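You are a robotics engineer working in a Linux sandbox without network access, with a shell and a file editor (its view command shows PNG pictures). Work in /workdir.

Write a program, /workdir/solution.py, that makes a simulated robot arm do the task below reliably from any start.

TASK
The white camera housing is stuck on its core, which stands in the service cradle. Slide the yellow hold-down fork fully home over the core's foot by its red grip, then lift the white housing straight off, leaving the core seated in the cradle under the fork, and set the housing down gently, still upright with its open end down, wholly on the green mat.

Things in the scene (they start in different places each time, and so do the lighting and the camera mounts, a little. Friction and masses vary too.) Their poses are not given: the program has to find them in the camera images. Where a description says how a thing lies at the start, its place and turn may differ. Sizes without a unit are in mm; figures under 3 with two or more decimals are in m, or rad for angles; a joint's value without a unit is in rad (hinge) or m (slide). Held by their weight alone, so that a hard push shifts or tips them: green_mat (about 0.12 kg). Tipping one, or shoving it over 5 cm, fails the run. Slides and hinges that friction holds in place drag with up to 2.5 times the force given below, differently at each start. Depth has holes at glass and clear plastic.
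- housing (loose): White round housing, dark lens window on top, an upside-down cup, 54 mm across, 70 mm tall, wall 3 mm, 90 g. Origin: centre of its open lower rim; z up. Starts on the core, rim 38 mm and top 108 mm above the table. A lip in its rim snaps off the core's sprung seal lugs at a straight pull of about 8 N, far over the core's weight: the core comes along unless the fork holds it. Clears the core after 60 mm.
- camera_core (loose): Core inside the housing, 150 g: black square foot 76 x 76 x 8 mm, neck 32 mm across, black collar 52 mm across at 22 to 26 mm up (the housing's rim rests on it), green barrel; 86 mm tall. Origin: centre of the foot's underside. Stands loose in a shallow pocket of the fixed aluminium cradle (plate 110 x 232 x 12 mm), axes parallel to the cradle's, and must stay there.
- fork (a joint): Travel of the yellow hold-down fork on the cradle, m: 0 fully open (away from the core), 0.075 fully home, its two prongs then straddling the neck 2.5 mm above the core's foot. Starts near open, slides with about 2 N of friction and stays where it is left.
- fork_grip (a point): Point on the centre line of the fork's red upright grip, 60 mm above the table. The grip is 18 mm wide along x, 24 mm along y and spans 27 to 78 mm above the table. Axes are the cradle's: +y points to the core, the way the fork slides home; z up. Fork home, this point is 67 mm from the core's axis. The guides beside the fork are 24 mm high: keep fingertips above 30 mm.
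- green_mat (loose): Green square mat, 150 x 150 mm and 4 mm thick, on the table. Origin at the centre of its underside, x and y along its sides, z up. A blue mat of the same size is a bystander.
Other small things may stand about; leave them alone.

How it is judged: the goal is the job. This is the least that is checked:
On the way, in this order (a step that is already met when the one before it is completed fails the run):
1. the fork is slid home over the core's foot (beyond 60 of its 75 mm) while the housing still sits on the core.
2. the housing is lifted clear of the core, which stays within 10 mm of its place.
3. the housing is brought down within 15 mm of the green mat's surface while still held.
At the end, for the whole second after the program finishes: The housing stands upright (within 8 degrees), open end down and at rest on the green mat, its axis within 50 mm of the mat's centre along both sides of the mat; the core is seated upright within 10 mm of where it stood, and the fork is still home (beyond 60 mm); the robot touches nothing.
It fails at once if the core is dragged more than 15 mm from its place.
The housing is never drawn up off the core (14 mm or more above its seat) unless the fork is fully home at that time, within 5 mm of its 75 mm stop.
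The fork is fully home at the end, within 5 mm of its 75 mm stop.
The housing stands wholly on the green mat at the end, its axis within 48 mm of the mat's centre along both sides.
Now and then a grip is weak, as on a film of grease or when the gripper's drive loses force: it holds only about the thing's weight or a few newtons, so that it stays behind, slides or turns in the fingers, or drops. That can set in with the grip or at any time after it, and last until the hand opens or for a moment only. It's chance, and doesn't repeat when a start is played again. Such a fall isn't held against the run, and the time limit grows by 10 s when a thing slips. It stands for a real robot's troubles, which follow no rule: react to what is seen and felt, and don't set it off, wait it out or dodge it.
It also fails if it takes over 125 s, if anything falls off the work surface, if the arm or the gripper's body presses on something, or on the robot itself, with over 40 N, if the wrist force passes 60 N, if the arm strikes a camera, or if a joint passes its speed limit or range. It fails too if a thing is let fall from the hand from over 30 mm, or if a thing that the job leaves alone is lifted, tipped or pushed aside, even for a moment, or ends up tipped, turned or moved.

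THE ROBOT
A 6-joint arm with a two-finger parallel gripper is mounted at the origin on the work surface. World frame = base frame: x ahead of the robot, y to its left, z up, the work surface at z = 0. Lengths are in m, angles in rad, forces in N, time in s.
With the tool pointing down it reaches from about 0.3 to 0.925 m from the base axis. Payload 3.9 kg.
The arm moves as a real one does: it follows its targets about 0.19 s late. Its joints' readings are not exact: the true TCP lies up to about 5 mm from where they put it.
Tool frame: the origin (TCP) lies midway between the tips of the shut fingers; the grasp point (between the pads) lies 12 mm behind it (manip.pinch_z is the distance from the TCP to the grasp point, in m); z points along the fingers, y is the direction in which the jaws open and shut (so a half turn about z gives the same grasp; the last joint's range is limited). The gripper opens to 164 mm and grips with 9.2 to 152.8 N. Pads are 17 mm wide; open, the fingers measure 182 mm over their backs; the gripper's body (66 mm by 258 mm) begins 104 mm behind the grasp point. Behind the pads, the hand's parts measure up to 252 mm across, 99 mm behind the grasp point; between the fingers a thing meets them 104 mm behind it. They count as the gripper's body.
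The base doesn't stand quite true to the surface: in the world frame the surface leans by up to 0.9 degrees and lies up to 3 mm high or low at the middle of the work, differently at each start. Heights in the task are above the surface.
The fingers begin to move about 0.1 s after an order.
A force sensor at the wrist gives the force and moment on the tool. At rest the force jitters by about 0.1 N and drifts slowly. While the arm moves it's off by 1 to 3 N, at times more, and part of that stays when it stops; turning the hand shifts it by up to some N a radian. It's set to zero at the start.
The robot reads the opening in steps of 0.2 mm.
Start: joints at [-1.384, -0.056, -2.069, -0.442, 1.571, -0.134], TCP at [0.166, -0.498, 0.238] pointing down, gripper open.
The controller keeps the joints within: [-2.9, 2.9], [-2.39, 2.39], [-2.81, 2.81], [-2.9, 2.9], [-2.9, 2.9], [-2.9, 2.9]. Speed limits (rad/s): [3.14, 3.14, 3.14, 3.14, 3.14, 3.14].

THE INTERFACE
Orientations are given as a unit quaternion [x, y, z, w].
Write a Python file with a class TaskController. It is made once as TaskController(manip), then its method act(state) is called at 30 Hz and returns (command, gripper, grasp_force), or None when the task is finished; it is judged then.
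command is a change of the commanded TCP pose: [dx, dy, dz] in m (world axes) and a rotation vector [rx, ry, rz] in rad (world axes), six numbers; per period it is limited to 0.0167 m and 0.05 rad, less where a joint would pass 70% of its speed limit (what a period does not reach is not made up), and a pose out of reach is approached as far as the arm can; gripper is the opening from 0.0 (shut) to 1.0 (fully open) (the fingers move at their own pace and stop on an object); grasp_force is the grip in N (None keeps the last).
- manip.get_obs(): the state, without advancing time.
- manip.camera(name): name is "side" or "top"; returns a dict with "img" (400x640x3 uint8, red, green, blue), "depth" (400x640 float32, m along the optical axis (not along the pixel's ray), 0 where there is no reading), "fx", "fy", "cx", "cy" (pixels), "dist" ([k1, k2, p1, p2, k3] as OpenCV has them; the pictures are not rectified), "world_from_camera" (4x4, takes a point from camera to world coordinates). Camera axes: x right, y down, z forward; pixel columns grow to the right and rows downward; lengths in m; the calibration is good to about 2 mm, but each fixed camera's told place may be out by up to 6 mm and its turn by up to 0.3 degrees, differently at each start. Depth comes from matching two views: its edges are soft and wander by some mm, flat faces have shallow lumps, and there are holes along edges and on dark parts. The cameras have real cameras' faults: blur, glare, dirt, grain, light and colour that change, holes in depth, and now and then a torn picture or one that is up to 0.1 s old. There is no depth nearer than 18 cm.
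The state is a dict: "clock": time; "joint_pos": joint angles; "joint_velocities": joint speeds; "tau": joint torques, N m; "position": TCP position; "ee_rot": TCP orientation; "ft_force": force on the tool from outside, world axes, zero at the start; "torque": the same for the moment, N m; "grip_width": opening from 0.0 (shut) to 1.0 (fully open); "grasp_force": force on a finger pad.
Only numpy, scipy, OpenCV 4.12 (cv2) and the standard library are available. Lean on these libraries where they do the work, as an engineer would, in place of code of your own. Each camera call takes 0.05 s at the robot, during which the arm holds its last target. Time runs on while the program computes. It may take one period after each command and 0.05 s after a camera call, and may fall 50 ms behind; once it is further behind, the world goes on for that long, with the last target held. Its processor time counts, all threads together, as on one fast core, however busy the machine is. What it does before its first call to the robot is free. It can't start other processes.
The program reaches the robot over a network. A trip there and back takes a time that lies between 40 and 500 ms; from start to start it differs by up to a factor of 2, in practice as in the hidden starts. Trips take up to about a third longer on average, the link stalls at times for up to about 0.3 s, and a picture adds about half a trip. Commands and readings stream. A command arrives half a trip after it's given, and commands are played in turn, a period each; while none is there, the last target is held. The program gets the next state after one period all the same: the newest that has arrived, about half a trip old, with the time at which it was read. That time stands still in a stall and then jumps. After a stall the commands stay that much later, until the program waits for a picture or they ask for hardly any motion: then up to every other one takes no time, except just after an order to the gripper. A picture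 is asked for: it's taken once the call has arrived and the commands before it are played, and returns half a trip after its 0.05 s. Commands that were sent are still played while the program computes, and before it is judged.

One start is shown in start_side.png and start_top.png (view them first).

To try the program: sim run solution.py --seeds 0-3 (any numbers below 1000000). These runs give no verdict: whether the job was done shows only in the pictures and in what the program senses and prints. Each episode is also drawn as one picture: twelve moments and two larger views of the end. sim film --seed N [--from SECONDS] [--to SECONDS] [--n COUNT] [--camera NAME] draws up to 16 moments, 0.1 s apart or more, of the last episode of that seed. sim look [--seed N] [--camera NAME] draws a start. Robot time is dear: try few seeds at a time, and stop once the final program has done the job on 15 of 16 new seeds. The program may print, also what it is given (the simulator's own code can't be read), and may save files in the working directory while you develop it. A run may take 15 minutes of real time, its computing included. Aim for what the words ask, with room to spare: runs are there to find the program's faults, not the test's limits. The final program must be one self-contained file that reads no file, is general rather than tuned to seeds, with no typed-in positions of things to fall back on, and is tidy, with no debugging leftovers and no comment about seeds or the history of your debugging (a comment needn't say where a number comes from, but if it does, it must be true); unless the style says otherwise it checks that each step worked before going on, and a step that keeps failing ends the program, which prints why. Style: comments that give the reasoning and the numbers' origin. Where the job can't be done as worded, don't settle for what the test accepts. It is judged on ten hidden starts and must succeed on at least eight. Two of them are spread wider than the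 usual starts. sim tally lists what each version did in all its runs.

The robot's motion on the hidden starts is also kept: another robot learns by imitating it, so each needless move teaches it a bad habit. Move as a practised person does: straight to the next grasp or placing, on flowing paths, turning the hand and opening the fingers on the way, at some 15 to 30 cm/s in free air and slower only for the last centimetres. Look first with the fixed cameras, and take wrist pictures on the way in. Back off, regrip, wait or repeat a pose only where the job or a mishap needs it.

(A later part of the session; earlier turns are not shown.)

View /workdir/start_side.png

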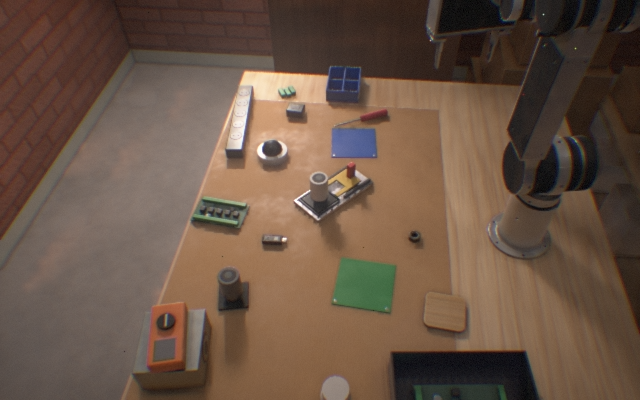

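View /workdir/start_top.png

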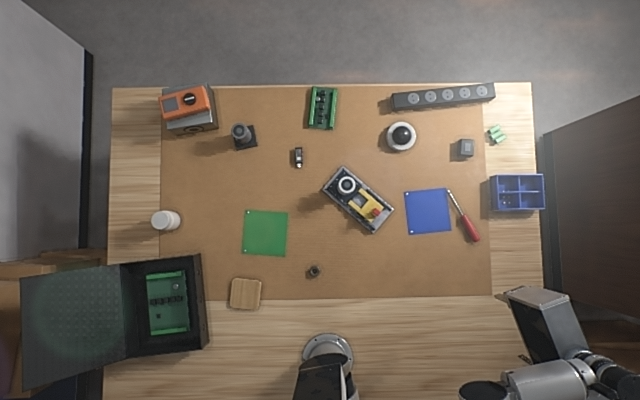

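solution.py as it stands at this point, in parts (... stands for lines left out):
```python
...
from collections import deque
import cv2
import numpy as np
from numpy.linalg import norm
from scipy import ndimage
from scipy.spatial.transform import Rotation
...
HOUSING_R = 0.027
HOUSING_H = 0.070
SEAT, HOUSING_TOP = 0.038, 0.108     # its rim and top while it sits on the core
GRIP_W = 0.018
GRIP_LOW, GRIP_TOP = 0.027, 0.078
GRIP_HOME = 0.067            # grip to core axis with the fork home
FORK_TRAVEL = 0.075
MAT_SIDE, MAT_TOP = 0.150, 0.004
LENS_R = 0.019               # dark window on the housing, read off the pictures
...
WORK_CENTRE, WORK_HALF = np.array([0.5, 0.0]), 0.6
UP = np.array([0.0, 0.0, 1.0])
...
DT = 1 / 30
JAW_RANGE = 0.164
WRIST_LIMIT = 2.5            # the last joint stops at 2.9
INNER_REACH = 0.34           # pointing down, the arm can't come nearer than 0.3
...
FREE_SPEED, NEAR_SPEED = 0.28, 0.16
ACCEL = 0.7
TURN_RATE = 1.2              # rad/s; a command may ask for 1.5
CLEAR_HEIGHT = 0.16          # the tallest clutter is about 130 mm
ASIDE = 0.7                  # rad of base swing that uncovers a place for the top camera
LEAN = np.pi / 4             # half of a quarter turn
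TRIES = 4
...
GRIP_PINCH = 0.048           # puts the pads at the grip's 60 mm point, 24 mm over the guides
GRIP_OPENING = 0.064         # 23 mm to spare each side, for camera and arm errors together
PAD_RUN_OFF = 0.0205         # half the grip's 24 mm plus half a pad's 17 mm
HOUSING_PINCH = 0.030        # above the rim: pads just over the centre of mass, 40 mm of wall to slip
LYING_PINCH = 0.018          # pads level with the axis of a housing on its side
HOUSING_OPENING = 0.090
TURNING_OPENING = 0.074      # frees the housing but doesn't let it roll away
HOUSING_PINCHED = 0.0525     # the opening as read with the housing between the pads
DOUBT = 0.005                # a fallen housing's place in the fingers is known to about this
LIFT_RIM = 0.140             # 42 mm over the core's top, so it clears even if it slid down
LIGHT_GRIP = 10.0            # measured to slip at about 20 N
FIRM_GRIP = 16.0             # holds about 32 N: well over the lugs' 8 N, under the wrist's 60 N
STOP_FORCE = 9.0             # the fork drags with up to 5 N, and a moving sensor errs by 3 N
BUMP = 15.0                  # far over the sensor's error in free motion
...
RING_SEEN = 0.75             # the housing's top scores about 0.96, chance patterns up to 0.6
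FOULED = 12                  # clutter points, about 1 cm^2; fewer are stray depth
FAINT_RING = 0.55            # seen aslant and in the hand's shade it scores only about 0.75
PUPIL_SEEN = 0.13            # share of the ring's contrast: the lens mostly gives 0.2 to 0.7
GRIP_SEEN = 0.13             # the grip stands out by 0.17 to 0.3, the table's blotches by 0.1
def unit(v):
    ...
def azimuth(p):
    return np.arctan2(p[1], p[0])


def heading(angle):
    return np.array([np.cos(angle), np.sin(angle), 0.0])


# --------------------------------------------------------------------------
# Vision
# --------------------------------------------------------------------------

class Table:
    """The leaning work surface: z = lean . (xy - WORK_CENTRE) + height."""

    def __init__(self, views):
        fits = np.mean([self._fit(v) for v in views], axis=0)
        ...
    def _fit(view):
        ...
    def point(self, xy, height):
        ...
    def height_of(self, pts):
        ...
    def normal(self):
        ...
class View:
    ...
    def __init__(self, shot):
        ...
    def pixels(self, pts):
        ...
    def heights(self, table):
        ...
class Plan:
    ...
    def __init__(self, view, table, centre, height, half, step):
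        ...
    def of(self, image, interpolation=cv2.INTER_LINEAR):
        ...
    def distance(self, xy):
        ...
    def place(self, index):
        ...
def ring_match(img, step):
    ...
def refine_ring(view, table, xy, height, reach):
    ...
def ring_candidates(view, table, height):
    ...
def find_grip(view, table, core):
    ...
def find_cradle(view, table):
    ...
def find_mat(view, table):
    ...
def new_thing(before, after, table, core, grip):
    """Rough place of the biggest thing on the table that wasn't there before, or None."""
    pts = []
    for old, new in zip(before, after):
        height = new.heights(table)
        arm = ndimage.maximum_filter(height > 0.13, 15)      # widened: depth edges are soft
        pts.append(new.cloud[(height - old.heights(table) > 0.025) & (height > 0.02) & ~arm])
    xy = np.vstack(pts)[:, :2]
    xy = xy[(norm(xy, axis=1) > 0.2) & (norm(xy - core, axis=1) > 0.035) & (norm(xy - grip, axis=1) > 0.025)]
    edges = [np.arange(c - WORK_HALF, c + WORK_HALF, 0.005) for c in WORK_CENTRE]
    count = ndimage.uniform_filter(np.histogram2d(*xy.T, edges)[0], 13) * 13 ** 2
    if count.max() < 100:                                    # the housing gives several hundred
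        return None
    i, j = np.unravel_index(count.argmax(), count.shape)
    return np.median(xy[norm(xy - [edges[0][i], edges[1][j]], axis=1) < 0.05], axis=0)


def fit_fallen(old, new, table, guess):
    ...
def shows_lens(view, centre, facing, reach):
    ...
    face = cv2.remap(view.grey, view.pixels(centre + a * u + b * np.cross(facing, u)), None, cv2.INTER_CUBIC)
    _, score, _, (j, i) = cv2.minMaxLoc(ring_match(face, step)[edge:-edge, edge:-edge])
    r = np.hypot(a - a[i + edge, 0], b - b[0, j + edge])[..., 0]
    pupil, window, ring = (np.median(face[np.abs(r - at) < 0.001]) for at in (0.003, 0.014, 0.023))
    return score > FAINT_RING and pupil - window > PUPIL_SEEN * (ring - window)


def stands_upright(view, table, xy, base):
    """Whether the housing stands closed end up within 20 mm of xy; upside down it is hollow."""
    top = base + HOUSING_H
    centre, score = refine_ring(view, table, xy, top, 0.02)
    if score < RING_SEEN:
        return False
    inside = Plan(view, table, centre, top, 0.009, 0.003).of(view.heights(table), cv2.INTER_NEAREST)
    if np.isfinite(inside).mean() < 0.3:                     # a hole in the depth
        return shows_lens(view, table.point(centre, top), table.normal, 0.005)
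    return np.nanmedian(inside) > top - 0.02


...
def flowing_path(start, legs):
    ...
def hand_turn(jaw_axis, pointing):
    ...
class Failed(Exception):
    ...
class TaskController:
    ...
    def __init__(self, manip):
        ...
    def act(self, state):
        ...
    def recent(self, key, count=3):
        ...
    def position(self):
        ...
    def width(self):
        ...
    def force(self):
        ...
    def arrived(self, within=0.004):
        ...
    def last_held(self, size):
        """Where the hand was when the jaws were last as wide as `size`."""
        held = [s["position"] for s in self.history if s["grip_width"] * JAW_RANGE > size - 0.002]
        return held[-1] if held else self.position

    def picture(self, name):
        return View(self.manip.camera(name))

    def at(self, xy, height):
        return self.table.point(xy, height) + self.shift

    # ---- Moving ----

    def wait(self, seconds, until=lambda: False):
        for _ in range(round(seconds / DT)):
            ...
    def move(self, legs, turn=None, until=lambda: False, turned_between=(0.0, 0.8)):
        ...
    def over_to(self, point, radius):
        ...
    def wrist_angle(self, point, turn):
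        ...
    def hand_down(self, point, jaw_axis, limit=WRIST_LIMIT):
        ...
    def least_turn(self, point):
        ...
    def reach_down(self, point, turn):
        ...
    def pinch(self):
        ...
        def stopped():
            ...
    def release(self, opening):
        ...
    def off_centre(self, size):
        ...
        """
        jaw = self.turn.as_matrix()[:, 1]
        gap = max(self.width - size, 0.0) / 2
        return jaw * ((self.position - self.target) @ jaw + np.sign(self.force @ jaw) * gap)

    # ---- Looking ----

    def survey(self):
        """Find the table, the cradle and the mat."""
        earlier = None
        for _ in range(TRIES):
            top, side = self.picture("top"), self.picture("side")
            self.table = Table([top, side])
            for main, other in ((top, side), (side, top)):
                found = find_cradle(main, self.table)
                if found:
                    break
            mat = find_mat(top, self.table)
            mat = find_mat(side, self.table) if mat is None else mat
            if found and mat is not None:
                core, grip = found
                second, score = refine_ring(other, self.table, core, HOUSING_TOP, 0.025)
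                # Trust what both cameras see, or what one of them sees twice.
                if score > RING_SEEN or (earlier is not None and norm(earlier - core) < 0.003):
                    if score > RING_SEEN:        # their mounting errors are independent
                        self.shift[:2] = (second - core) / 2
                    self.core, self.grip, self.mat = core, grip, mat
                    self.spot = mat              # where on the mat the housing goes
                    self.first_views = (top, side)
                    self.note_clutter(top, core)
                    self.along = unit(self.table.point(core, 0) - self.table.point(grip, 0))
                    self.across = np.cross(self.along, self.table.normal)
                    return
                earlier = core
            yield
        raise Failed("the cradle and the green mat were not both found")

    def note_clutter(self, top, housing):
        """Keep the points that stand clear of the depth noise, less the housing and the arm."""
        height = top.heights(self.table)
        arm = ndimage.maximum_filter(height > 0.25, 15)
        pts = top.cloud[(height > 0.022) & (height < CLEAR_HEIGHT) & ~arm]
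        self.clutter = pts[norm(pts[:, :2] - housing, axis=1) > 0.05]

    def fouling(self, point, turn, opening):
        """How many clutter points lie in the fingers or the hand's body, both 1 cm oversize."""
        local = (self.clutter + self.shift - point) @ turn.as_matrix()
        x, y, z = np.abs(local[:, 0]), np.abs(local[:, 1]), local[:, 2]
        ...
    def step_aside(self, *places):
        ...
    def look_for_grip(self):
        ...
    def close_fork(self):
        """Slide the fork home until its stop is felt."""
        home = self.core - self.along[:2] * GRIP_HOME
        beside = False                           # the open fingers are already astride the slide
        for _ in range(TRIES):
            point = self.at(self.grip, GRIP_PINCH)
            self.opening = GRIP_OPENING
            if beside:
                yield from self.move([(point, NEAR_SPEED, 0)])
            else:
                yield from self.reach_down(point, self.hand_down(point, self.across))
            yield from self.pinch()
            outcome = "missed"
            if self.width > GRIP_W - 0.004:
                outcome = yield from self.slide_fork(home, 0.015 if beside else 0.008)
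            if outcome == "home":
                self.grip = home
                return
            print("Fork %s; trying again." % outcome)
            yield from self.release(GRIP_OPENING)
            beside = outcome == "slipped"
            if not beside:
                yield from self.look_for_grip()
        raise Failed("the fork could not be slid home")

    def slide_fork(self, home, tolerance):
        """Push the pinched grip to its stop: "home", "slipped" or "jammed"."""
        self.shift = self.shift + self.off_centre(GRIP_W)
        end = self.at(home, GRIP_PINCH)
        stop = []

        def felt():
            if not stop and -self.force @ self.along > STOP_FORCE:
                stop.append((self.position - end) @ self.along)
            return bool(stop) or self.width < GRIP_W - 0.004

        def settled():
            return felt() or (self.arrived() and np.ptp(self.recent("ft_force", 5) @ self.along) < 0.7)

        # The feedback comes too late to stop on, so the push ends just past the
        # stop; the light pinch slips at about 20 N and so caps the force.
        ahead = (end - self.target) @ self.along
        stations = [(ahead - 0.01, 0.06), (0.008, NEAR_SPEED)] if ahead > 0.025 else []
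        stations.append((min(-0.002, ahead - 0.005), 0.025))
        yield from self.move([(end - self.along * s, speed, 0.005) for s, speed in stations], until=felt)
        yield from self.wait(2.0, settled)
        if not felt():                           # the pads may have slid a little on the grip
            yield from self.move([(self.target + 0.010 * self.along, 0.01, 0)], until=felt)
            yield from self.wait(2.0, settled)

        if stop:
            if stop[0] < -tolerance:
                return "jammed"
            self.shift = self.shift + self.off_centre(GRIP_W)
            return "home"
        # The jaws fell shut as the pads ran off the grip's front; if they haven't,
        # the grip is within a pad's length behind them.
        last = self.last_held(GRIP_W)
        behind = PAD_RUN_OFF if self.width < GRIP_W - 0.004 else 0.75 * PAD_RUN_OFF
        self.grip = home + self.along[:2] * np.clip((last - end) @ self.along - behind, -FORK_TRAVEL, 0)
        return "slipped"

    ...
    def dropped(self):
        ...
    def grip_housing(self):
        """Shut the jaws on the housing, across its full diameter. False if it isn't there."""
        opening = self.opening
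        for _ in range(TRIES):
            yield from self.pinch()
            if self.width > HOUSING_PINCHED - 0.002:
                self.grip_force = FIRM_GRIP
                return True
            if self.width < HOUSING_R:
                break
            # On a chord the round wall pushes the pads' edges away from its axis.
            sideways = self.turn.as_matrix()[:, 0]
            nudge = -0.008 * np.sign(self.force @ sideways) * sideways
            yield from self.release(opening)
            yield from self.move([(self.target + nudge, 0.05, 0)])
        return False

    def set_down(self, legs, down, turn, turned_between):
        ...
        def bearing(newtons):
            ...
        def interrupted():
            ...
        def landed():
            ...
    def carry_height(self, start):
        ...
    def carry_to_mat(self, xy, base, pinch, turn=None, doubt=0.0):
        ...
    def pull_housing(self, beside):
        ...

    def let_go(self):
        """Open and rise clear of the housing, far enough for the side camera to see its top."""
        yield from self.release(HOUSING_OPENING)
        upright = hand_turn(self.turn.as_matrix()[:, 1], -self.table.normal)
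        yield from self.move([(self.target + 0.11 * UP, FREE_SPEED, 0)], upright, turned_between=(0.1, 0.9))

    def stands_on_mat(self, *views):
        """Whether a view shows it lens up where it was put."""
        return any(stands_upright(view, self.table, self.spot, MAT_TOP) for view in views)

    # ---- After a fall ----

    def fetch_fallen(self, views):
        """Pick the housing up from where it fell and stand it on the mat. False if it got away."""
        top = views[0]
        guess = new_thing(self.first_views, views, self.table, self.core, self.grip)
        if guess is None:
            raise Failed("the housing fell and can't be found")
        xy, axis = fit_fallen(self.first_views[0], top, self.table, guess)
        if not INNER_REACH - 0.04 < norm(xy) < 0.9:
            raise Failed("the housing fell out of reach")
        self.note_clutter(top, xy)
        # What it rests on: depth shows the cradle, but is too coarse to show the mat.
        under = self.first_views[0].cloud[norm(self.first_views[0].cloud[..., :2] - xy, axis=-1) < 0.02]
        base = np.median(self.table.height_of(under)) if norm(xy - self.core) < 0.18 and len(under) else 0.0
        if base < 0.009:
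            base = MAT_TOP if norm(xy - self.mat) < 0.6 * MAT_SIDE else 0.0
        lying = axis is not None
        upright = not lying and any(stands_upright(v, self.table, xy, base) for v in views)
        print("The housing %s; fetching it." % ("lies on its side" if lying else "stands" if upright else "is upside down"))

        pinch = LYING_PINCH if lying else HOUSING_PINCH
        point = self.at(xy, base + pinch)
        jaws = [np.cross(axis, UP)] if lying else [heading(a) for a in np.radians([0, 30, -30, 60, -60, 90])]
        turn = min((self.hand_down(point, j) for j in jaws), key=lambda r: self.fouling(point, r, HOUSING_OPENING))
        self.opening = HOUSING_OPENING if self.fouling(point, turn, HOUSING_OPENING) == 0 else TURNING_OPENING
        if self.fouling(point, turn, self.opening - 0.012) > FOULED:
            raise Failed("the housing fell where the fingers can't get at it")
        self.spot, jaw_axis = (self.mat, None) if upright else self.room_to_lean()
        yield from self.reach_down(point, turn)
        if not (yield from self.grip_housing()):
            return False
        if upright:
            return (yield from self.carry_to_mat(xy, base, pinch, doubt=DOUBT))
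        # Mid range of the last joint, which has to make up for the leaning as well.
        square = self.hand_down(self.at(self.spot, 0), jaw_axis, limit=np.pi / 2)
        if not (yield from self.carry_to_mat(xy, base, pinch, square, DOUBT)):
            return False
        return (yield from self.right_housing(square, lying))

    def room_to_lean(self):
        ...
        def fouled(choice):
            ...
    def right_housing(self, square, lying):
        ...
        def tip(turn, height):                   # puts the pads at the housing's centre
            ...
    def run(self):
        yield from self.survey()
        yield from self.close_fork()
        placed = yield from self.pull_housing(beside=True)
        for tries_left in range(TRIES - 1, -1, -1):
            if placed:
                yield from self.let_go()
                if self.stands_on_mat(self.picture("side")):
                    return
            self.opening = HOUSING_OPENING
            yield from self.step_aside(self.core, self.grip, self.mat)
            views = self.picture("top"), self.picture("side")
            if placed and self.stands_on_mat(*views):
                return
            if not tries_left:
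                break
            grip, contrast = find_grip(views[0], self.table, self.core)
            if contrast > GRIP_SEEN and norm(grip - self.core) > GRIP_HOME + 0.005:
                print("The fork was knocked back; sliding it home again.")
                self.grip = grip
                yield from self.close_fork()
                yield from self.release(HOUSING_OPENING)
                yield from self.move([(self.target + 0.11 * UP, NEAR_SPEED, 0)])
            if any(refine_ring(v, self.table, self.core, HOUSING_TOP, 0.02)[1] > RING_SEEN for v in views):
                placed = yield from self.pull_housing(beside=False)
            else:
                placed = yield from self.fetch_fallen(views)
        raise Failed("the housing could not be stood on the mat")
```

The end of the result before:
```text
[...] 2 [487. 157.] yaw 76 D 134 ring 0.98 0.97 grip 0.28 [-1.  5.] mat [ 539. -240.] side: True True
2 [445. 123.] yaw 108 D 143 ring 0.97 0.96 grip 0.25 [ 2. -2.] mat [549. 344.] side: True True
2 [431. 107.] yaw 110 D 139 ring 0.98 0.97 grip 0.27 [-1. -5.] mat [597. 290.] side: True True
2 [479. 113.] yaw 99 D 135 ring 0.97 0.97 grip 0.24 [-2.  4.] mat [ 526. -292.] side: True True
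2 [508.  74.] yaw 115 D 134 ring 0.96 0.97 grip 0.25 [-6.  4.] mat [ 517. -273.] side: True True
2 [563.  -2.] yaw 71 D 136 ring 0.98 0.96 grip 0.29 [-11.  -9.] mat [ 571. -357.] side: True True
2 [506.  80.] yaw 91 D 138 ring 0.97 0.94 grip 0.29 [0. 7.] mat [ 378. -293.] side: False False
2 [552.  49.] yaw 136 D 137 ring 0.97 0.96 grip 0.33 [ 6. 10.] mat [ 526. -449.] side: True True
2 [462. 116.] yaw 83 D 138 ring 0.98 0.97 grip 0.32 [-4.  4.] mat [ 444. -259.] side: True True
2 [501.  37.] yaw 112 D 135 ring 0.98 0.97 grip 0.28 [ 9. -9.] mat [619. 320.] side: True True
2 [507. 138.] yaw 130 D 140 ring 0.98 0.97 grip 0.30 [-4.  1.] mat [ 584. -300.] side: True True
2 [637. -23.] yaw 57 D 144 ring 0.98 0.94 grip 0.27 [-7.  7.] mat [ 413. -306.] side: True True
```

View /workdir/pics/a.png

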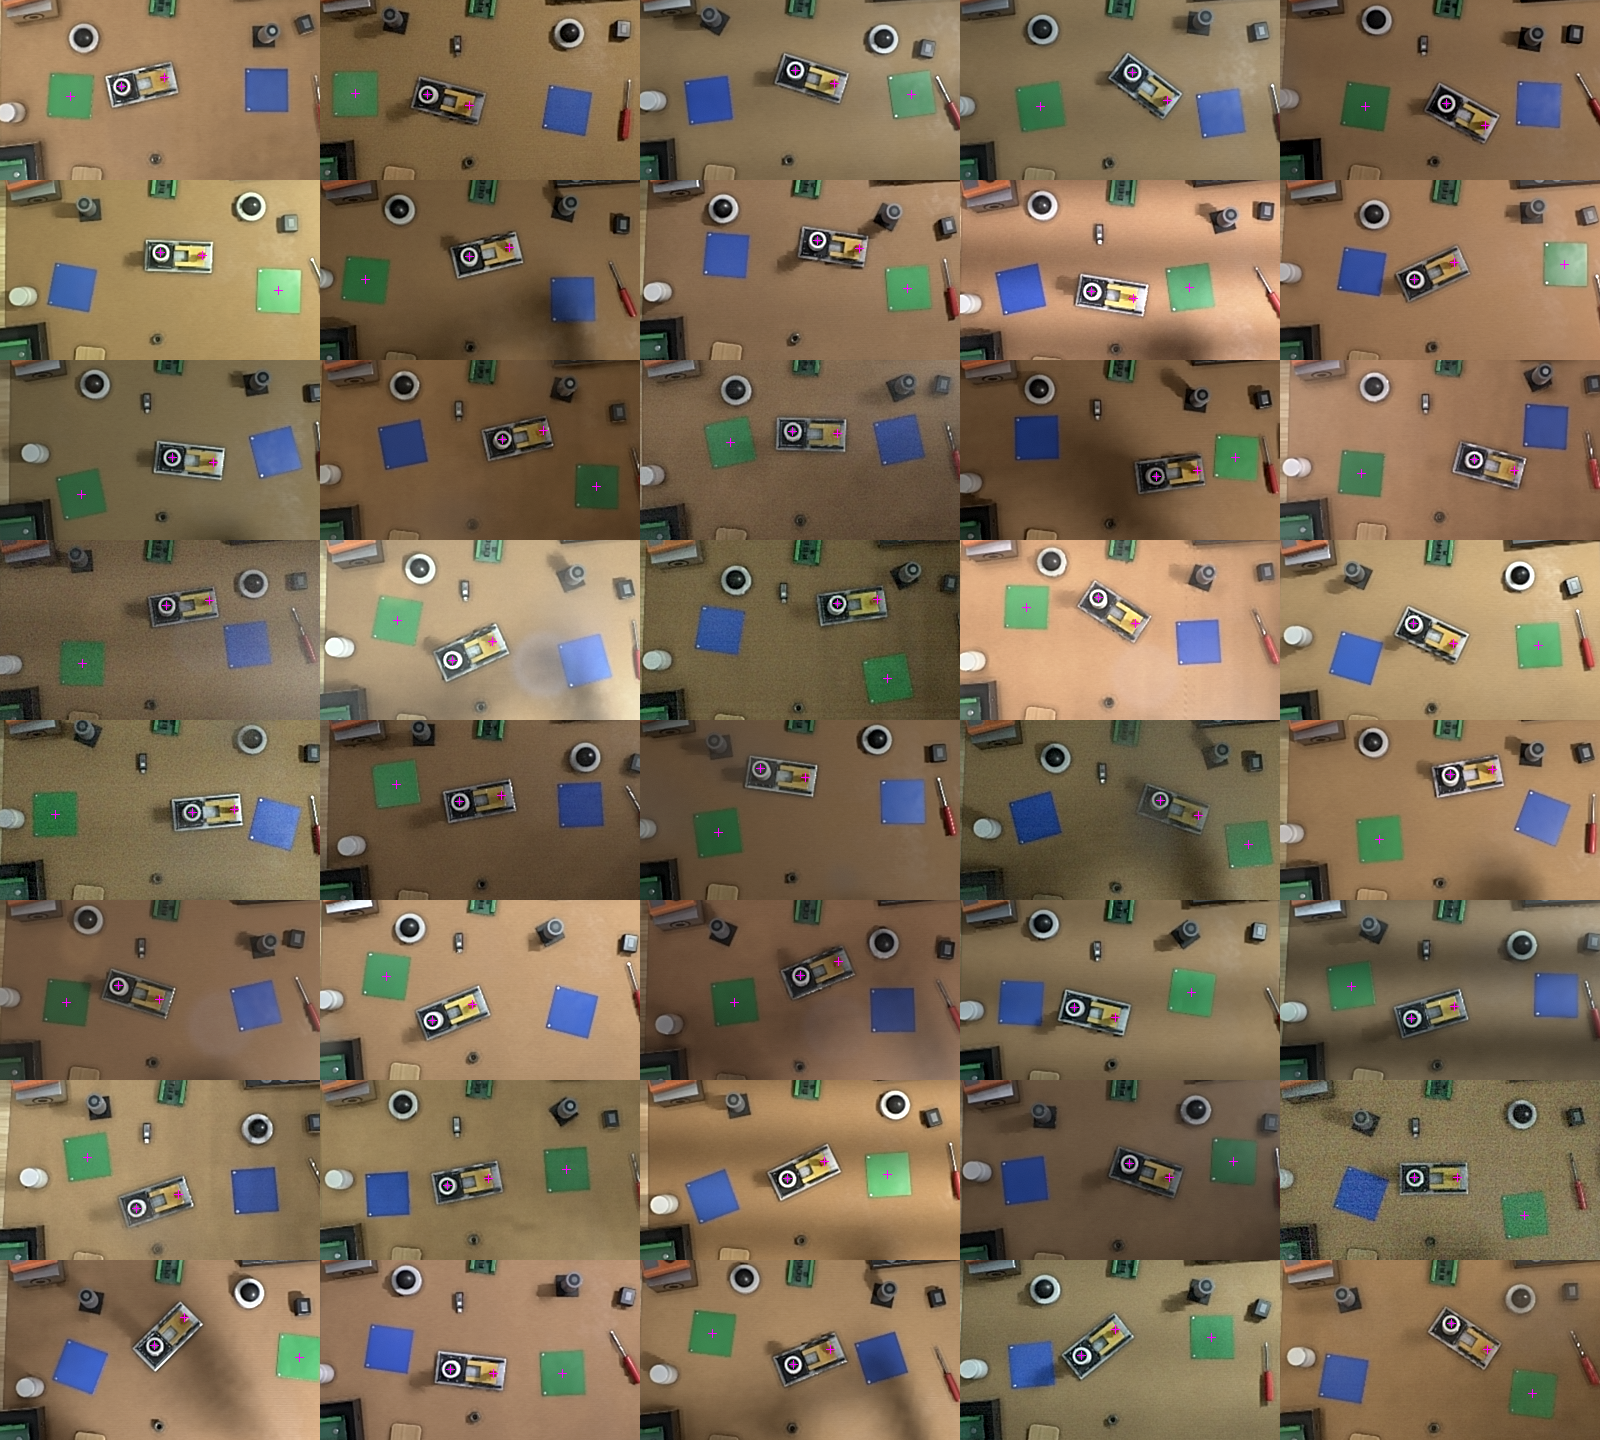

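```bash
cd /workdir; cat > d10.py <<'E'
import pickle,glob
from solution import *
R=[]
for f in sorted(glob.glob('data/look/l_*')):
    p=pickle.load(open(f,'rb'));a,b=[View(c) for n,c in p[:2]];T=Table([a,b]);c,g=find_cradle(a,T)
    c2,s=refine_ring(b,T,c,.108,.025)
    if s<.9:
        q=b.pixels(T.point(c,.108)).astype(int);R.append(cv2.resize(p[1][1]['img'][q[1]-30:q[1]+30,q[0]-30:q[0]+30,::-1],(240,240),interpolation=2));print(s)
cv2.imwrite('pics/a.png',np.hstack(R))
for f in sorted(glob.glob('data/drop?/r_*')+glob.glob('data/old/r_*')):
    L,I,p=pickle.load(open(f,'rb'));a,b=[View(c) for n,c in p[:2]];T=Table([a,b]);c,g=find_cradle(a,T);c2,s=refine_ring(b,T,c,.108,.025)
    st=[l for l in L if -l['ft_force']@I['Y']>9][0];w=[l['grip_width']*164 for l in L if l['tag'].startswith(('set_d','carry'))][3]
    print('gy %.0f D %.1f stop %.1f w %.1f'%(g[1]*1e3,norm(c-g)*1e3,(st['position']-I['c'])@I['Y']*1e3+67,w),'x: robot-top %.1f side-top %.1f'%((I['c']-T.point(c,0))@I['X']*1e3,(c2-c)@I['X'][:2]*1e3))
E
python3 d10.py | sort -u -k2,2n
```

View /workdir/pics/a.png

```text
gy -167 D 136.8 stop -3.7 w 52.6 x: robot-top 2.0 side-top 6.8
gy -125 D 136.5 stop -4.3 w 52.6 x: robot-top 5.7 side-top 4.7
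gy -109 D 142.2 stop -3.7 w 52.6 x: robot-top 4.2 side-top 3.9
gy -85 D 142.3 stop -3.0 w 52.6 x: robot-top 9.4 side-top 4.8
gy -70 D 135.5 stop -2.8 w 52.6 x: robot-top 2.9 side-top -2.1
gy -68 D 137.0 stop -2.6 w 52.6 x: robot-top 2.9 side-top 3.2
gy -60 D 140.9 stop -2.0 w 52.6 x: robot-top -3.0 side-top -9.2
gy -56 D 144.7 stop -2.5 w 52.6 x: robot-top 5.5 side-top 6.7
gy -36 D 139.1 stop -1.3 w 52.6 x: robot-top 4.9 side-top 4.7
gy -32 D 133.9 stop -2.2 w 52.6 x: robot-top 5.2 side-top 1.8
gy -16 D 143.6 stop -1.8 w 52.6 x: robot-top 3.3 side-top 0.8
0.31785282
gy 12 D 139.6 stop -1.6 w 52.6 x: robot-top 9.5 side-top 14.2
gy 80 D 141.5 stop -2.2 w 52.6 x: robot-top 5.5 side-top -5.0
```

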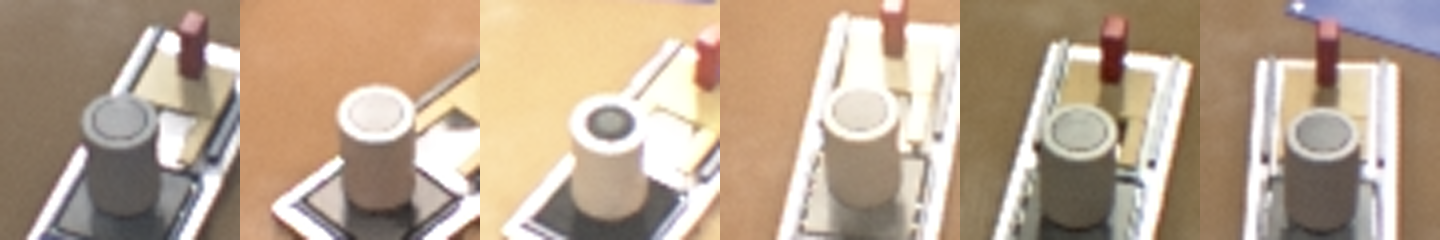

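```bash
cd /workdir; python3 - <<'E'
s=open('solution.py').read()
def rep(a,b,n=1):
    global s
    assert s.count(a)==n,(s.count(a),a);s=s.replace(a,b)
a=s.index("def stands_upright");b=s.index("# --------------------------------------------------------------------------\n# Paths")
s=s[:a]+'''def stands_upright(old, new, table, xy, base):
    """Whether the housing stands closed end up within 20 mm of xy, where `old` showed nothing."""
    top = base + HOUSING_H
    centre, score = refine_ring(new, table, xy, top, 0.02)
    plan = Plan(new, table, centre if score > RING_SEEN else xy, top, 0.009, 0.003)
    now, before = (plan.of(view.heights(table), cv2.INTER_NEAREST) for view in (new, old))
    if np.isfinite(now - before).mean() < 0.3:               # a hole in the depth
        return shows_lens(new, table.point(centre, top), table.normal, 0.005)
    if score > RING_SEEN:
        return np.nanmedian(now) > top - 0.02                # upside down it is hollow
    # Glare can wash the ring out; then go by height: 70 mm standing, 54 mm on its side.
    return 0.064 < np.nanmedian(now - before) < 0.085


'''+s[b:]
rep("return any(stands_upright(view, self.table, self.spot, MAT_TOP) for view in views)","return any(stands_upright(self.first[name], view, self.table, self.spot, MAT_TOP)\n                   for name, view in views.items())")
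rep("def stands_on_mat(self, *views):","def stands_on_mat(self, views):")
rep("any(stands_upright(v, self.table, xy, base) for v in views)","any(stands_upright(self.first[n], views[n], self.table, xy, base) for n in views)")
rep("top = views[0]\n        guess = new_thing(self.first_views, views,","before, top = self.first[\"top\"], views[\"top\"]\n        guess = new_thing(self.first, views,")
rep("fit_fallen(self.first_views[0], top,","fit_fallen(before, top,")
rep("under = self.first_views[0].cloud[norm(self.first_views[0].cloud[..., :2] - xy, axis=-1) < 0.02]","under = before.cloud[norm(before.cloud[..., :2] - xy, axis=-1) < 0.02]")
rep("    for old, new in zip(before, after):\n","    for name, new in after.items():\n        old = before[name]\n")
rep('self.stands_on_mat(self.picture("side"))','self.stands_on_mat(self.pictures("side"))')
rep('views = self.picture("top"), self.picture("side")','views = self.pictures("top", "side")')
rep("self.stands_on_mat(*views)","self.stands_on_mat(views)")
rep("find_grip(views[0],",'find_grip(views["top"],')
rep("> RING_SEEN for v in views):","> RING_SEEN for v in views.values()):")
rep('''    def at(self, xy, height):
''','''    def pictures(self, *names):
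        return {name: self.picture(name) for name in names}

    def at(self, xy, height):
        """The arm's target for a place that the cameras measured."""
''')
a=s.index("    def survey(self)");b=s.index("    def note_clutter")
s=s[:a]+'''    def survey(self):
        """Find the table, the cradle and the mat, trusting what both cameras see or one sees twice."""
        earlier = None
        for _ in range(TRIES):
            self.first = self.pictures("top", "side")
            top, side = self.first.values()
            self.table = Table([top, side])
            main, other = top, side
            found = find_cradle(top, self.table)
            if found is None:
                main, other = side, top
                found = find_cradle(side, self.table)
            mats = [m for m in (find_mat(v, self.table) for v in (main, other)) if m is not None]
            if found and mats:
                (self.core, self.grip), self.mat = found, mats[0]
                second, score = refine_ring(other, self.table, self.core, HOUSING_TOP, 0.025)
                differ = None
                if score > RING_SEEN:
                    differ = second - self.core
                elif len(mats) == 2 and norm(mats[1] - mats[0]) < 0.025:     # glare on the lens
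                    differ = mats[1] - mats[0]
                elif earlier is not None and norm(earlier - self.core) < 0.003:
                    differ = np.zeros(2)
                if differ is not None:
                    break
                earlier = self.core
            yield
        else:
            raise Failed("the cradle and the green mat were not both found")
        self.shift[:2] = differ / 2              # each camera's mounting has an error of its own
        self.along = unit(self.table.point(self.core, 0) - self.table.point(self.grip, 0))
        self.across = np.cross(self.along, self.table.normal)
        self.spot = self.mat                     # where on the mat the housing goes
        self.note_clutter(top, self.core)

'''+s[b:]
rep("0.015 if beside else 0.008","0.015 if beside else 0.010")
rep('''"home", "slipped" or "jammed"."""''','''"home", "slipped" or "jammed".

        The stop must be felt no more than `tolerance` short of `home`, which the
        top camera places up to 5 mm too far on; a regrip by feel is less exact.
        """''')
rep("if self.width > HOUSING_PINCHED - 0.002:","if self.width > HOUSING_PINCHED - 0.0012:")
open('solution.py','w').write(s)
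E
sed -i "s/'q6 %.2f'/'w',[round(l['grip_width']*164,1) for l in L if l['tag'].startswith('set_d')][3:4],'pics',len(s.pics),'q6 %.2f'/" dbg_tail.py
mkdir -p data/slip; mv data/r_* data/slip; cat solution.py dbg_tail.py > dbg.py; sim run dbg.py --seeds 102,105,109,112,113,116,124,135 | grep -v drawn
```

```text
seed 102: ran (16.7 s, 0.1 s of it while the program computed)
  peaks (forces smoothed over 0.04 s; joint_speed as a share of its limit): {'wrist_N': 32.03, 'joint_speed': 0.4}
  printed:
    /workdir/data/r_1799217113947.pkl shift [-3.9 -3.7  0. ] w [52.6] pics 3 q6 2.50 pull 7.9 land 31.3
seed 105: ran (17.68 s, 0.07 s of it while the program computed)
  peaks (forces smoothed over 0.04 s; joint_speed as a share of its limit): {'wrist_N': 20.66, 'joint_speed': 0.27}
  printed:
    /workdir/data/r_1799217112516.pkl shift [-3.9 -7.1 -0. ] w [52.6] pics 3 q6 1.54 pull 6.3 land 9.9
seed 109: ran (17.58 s, 0.1 s of it while the program computed)
  peaks (forces smoothed over 0.04 s; joint_speed as a share of its limit): {'wrist_N': 26.54, 'joint_speed': 0.32}
  printed:
    /workdir/data/r_1799217115004.pkl shift [2.7 5.1 0. ] w [52.6] pics 3 q6 1.83 pull 5.9 land 16.0
seed 112: ran (15.57 s, 0.12 s of it while the program computed)
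  peaks (forces smoothed over 0.04 s; joint_speed as a share of its limit): {'wrist_N': 28.84, 'joint_speed': 0.26}
  printed:
    /workdir/data/r_1799217111386.pkl shift [ 1.3 -7.2  0. ] w [52.6] pics 3 q6 1.94 pull 6.3 land 5.7
seed 113: ran (16.84 s, 0.09 s of it while the program computed)
  peaks (forces smoothed over 0.04 s; joint_speed as a share of its limit): {'wrist_N': 27.55, 'joint_speed': 0.33}
  printed:
    /workdir/data/r_1799217139637.pkl shift [-3.6 -3.2  0. ] w [52.6] pics 3 q6 2.29 pull 6.4 land 6.0
seed 116: ran (16.04 s, 0.1 s of it while the program computed)
  peaks (forces smoothed over 0.04 s; joint_speed as a share of its limit): {'wrist_N': 26.5, 'joint_speed': 0.21}
  printed:
    /workdir/data/r_1799217143062.pkl shift [ 4.5 -6.4  0. ] w [52.6] pics 3 q6 1.55 pull 6.8 land 6.4
seed 124: ran (18.19 s, 0.09 s of it while the program computed)
  peaks (forces smoothed over 0.04 s; joint_speed as a share of its limit): {'wrist_N': 28.08, 'joint_speed': 0.27}
  printed:
    /workdir/data/r_1799217148258.pkl shift [-10.4   3.4   0. ] w [52.6] pics 3 q6 1.75 pull 7.4 land 14.4
seed 135: ran (17.53 s, 0.08 s of it while the program computed)
  peaks (forces smoothed over 0.04 s; joint_speed as a share of its limit): {'wrist_N': 28.24, 'joint_speed': 0.19}
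  printed:
    /workdir/data/r_1799217142683.pkl shift [ 3.6  5.9 -0. ] w [52.6] pics 3 q6 0.75 pull 7.0 land 9.9
8 run
```

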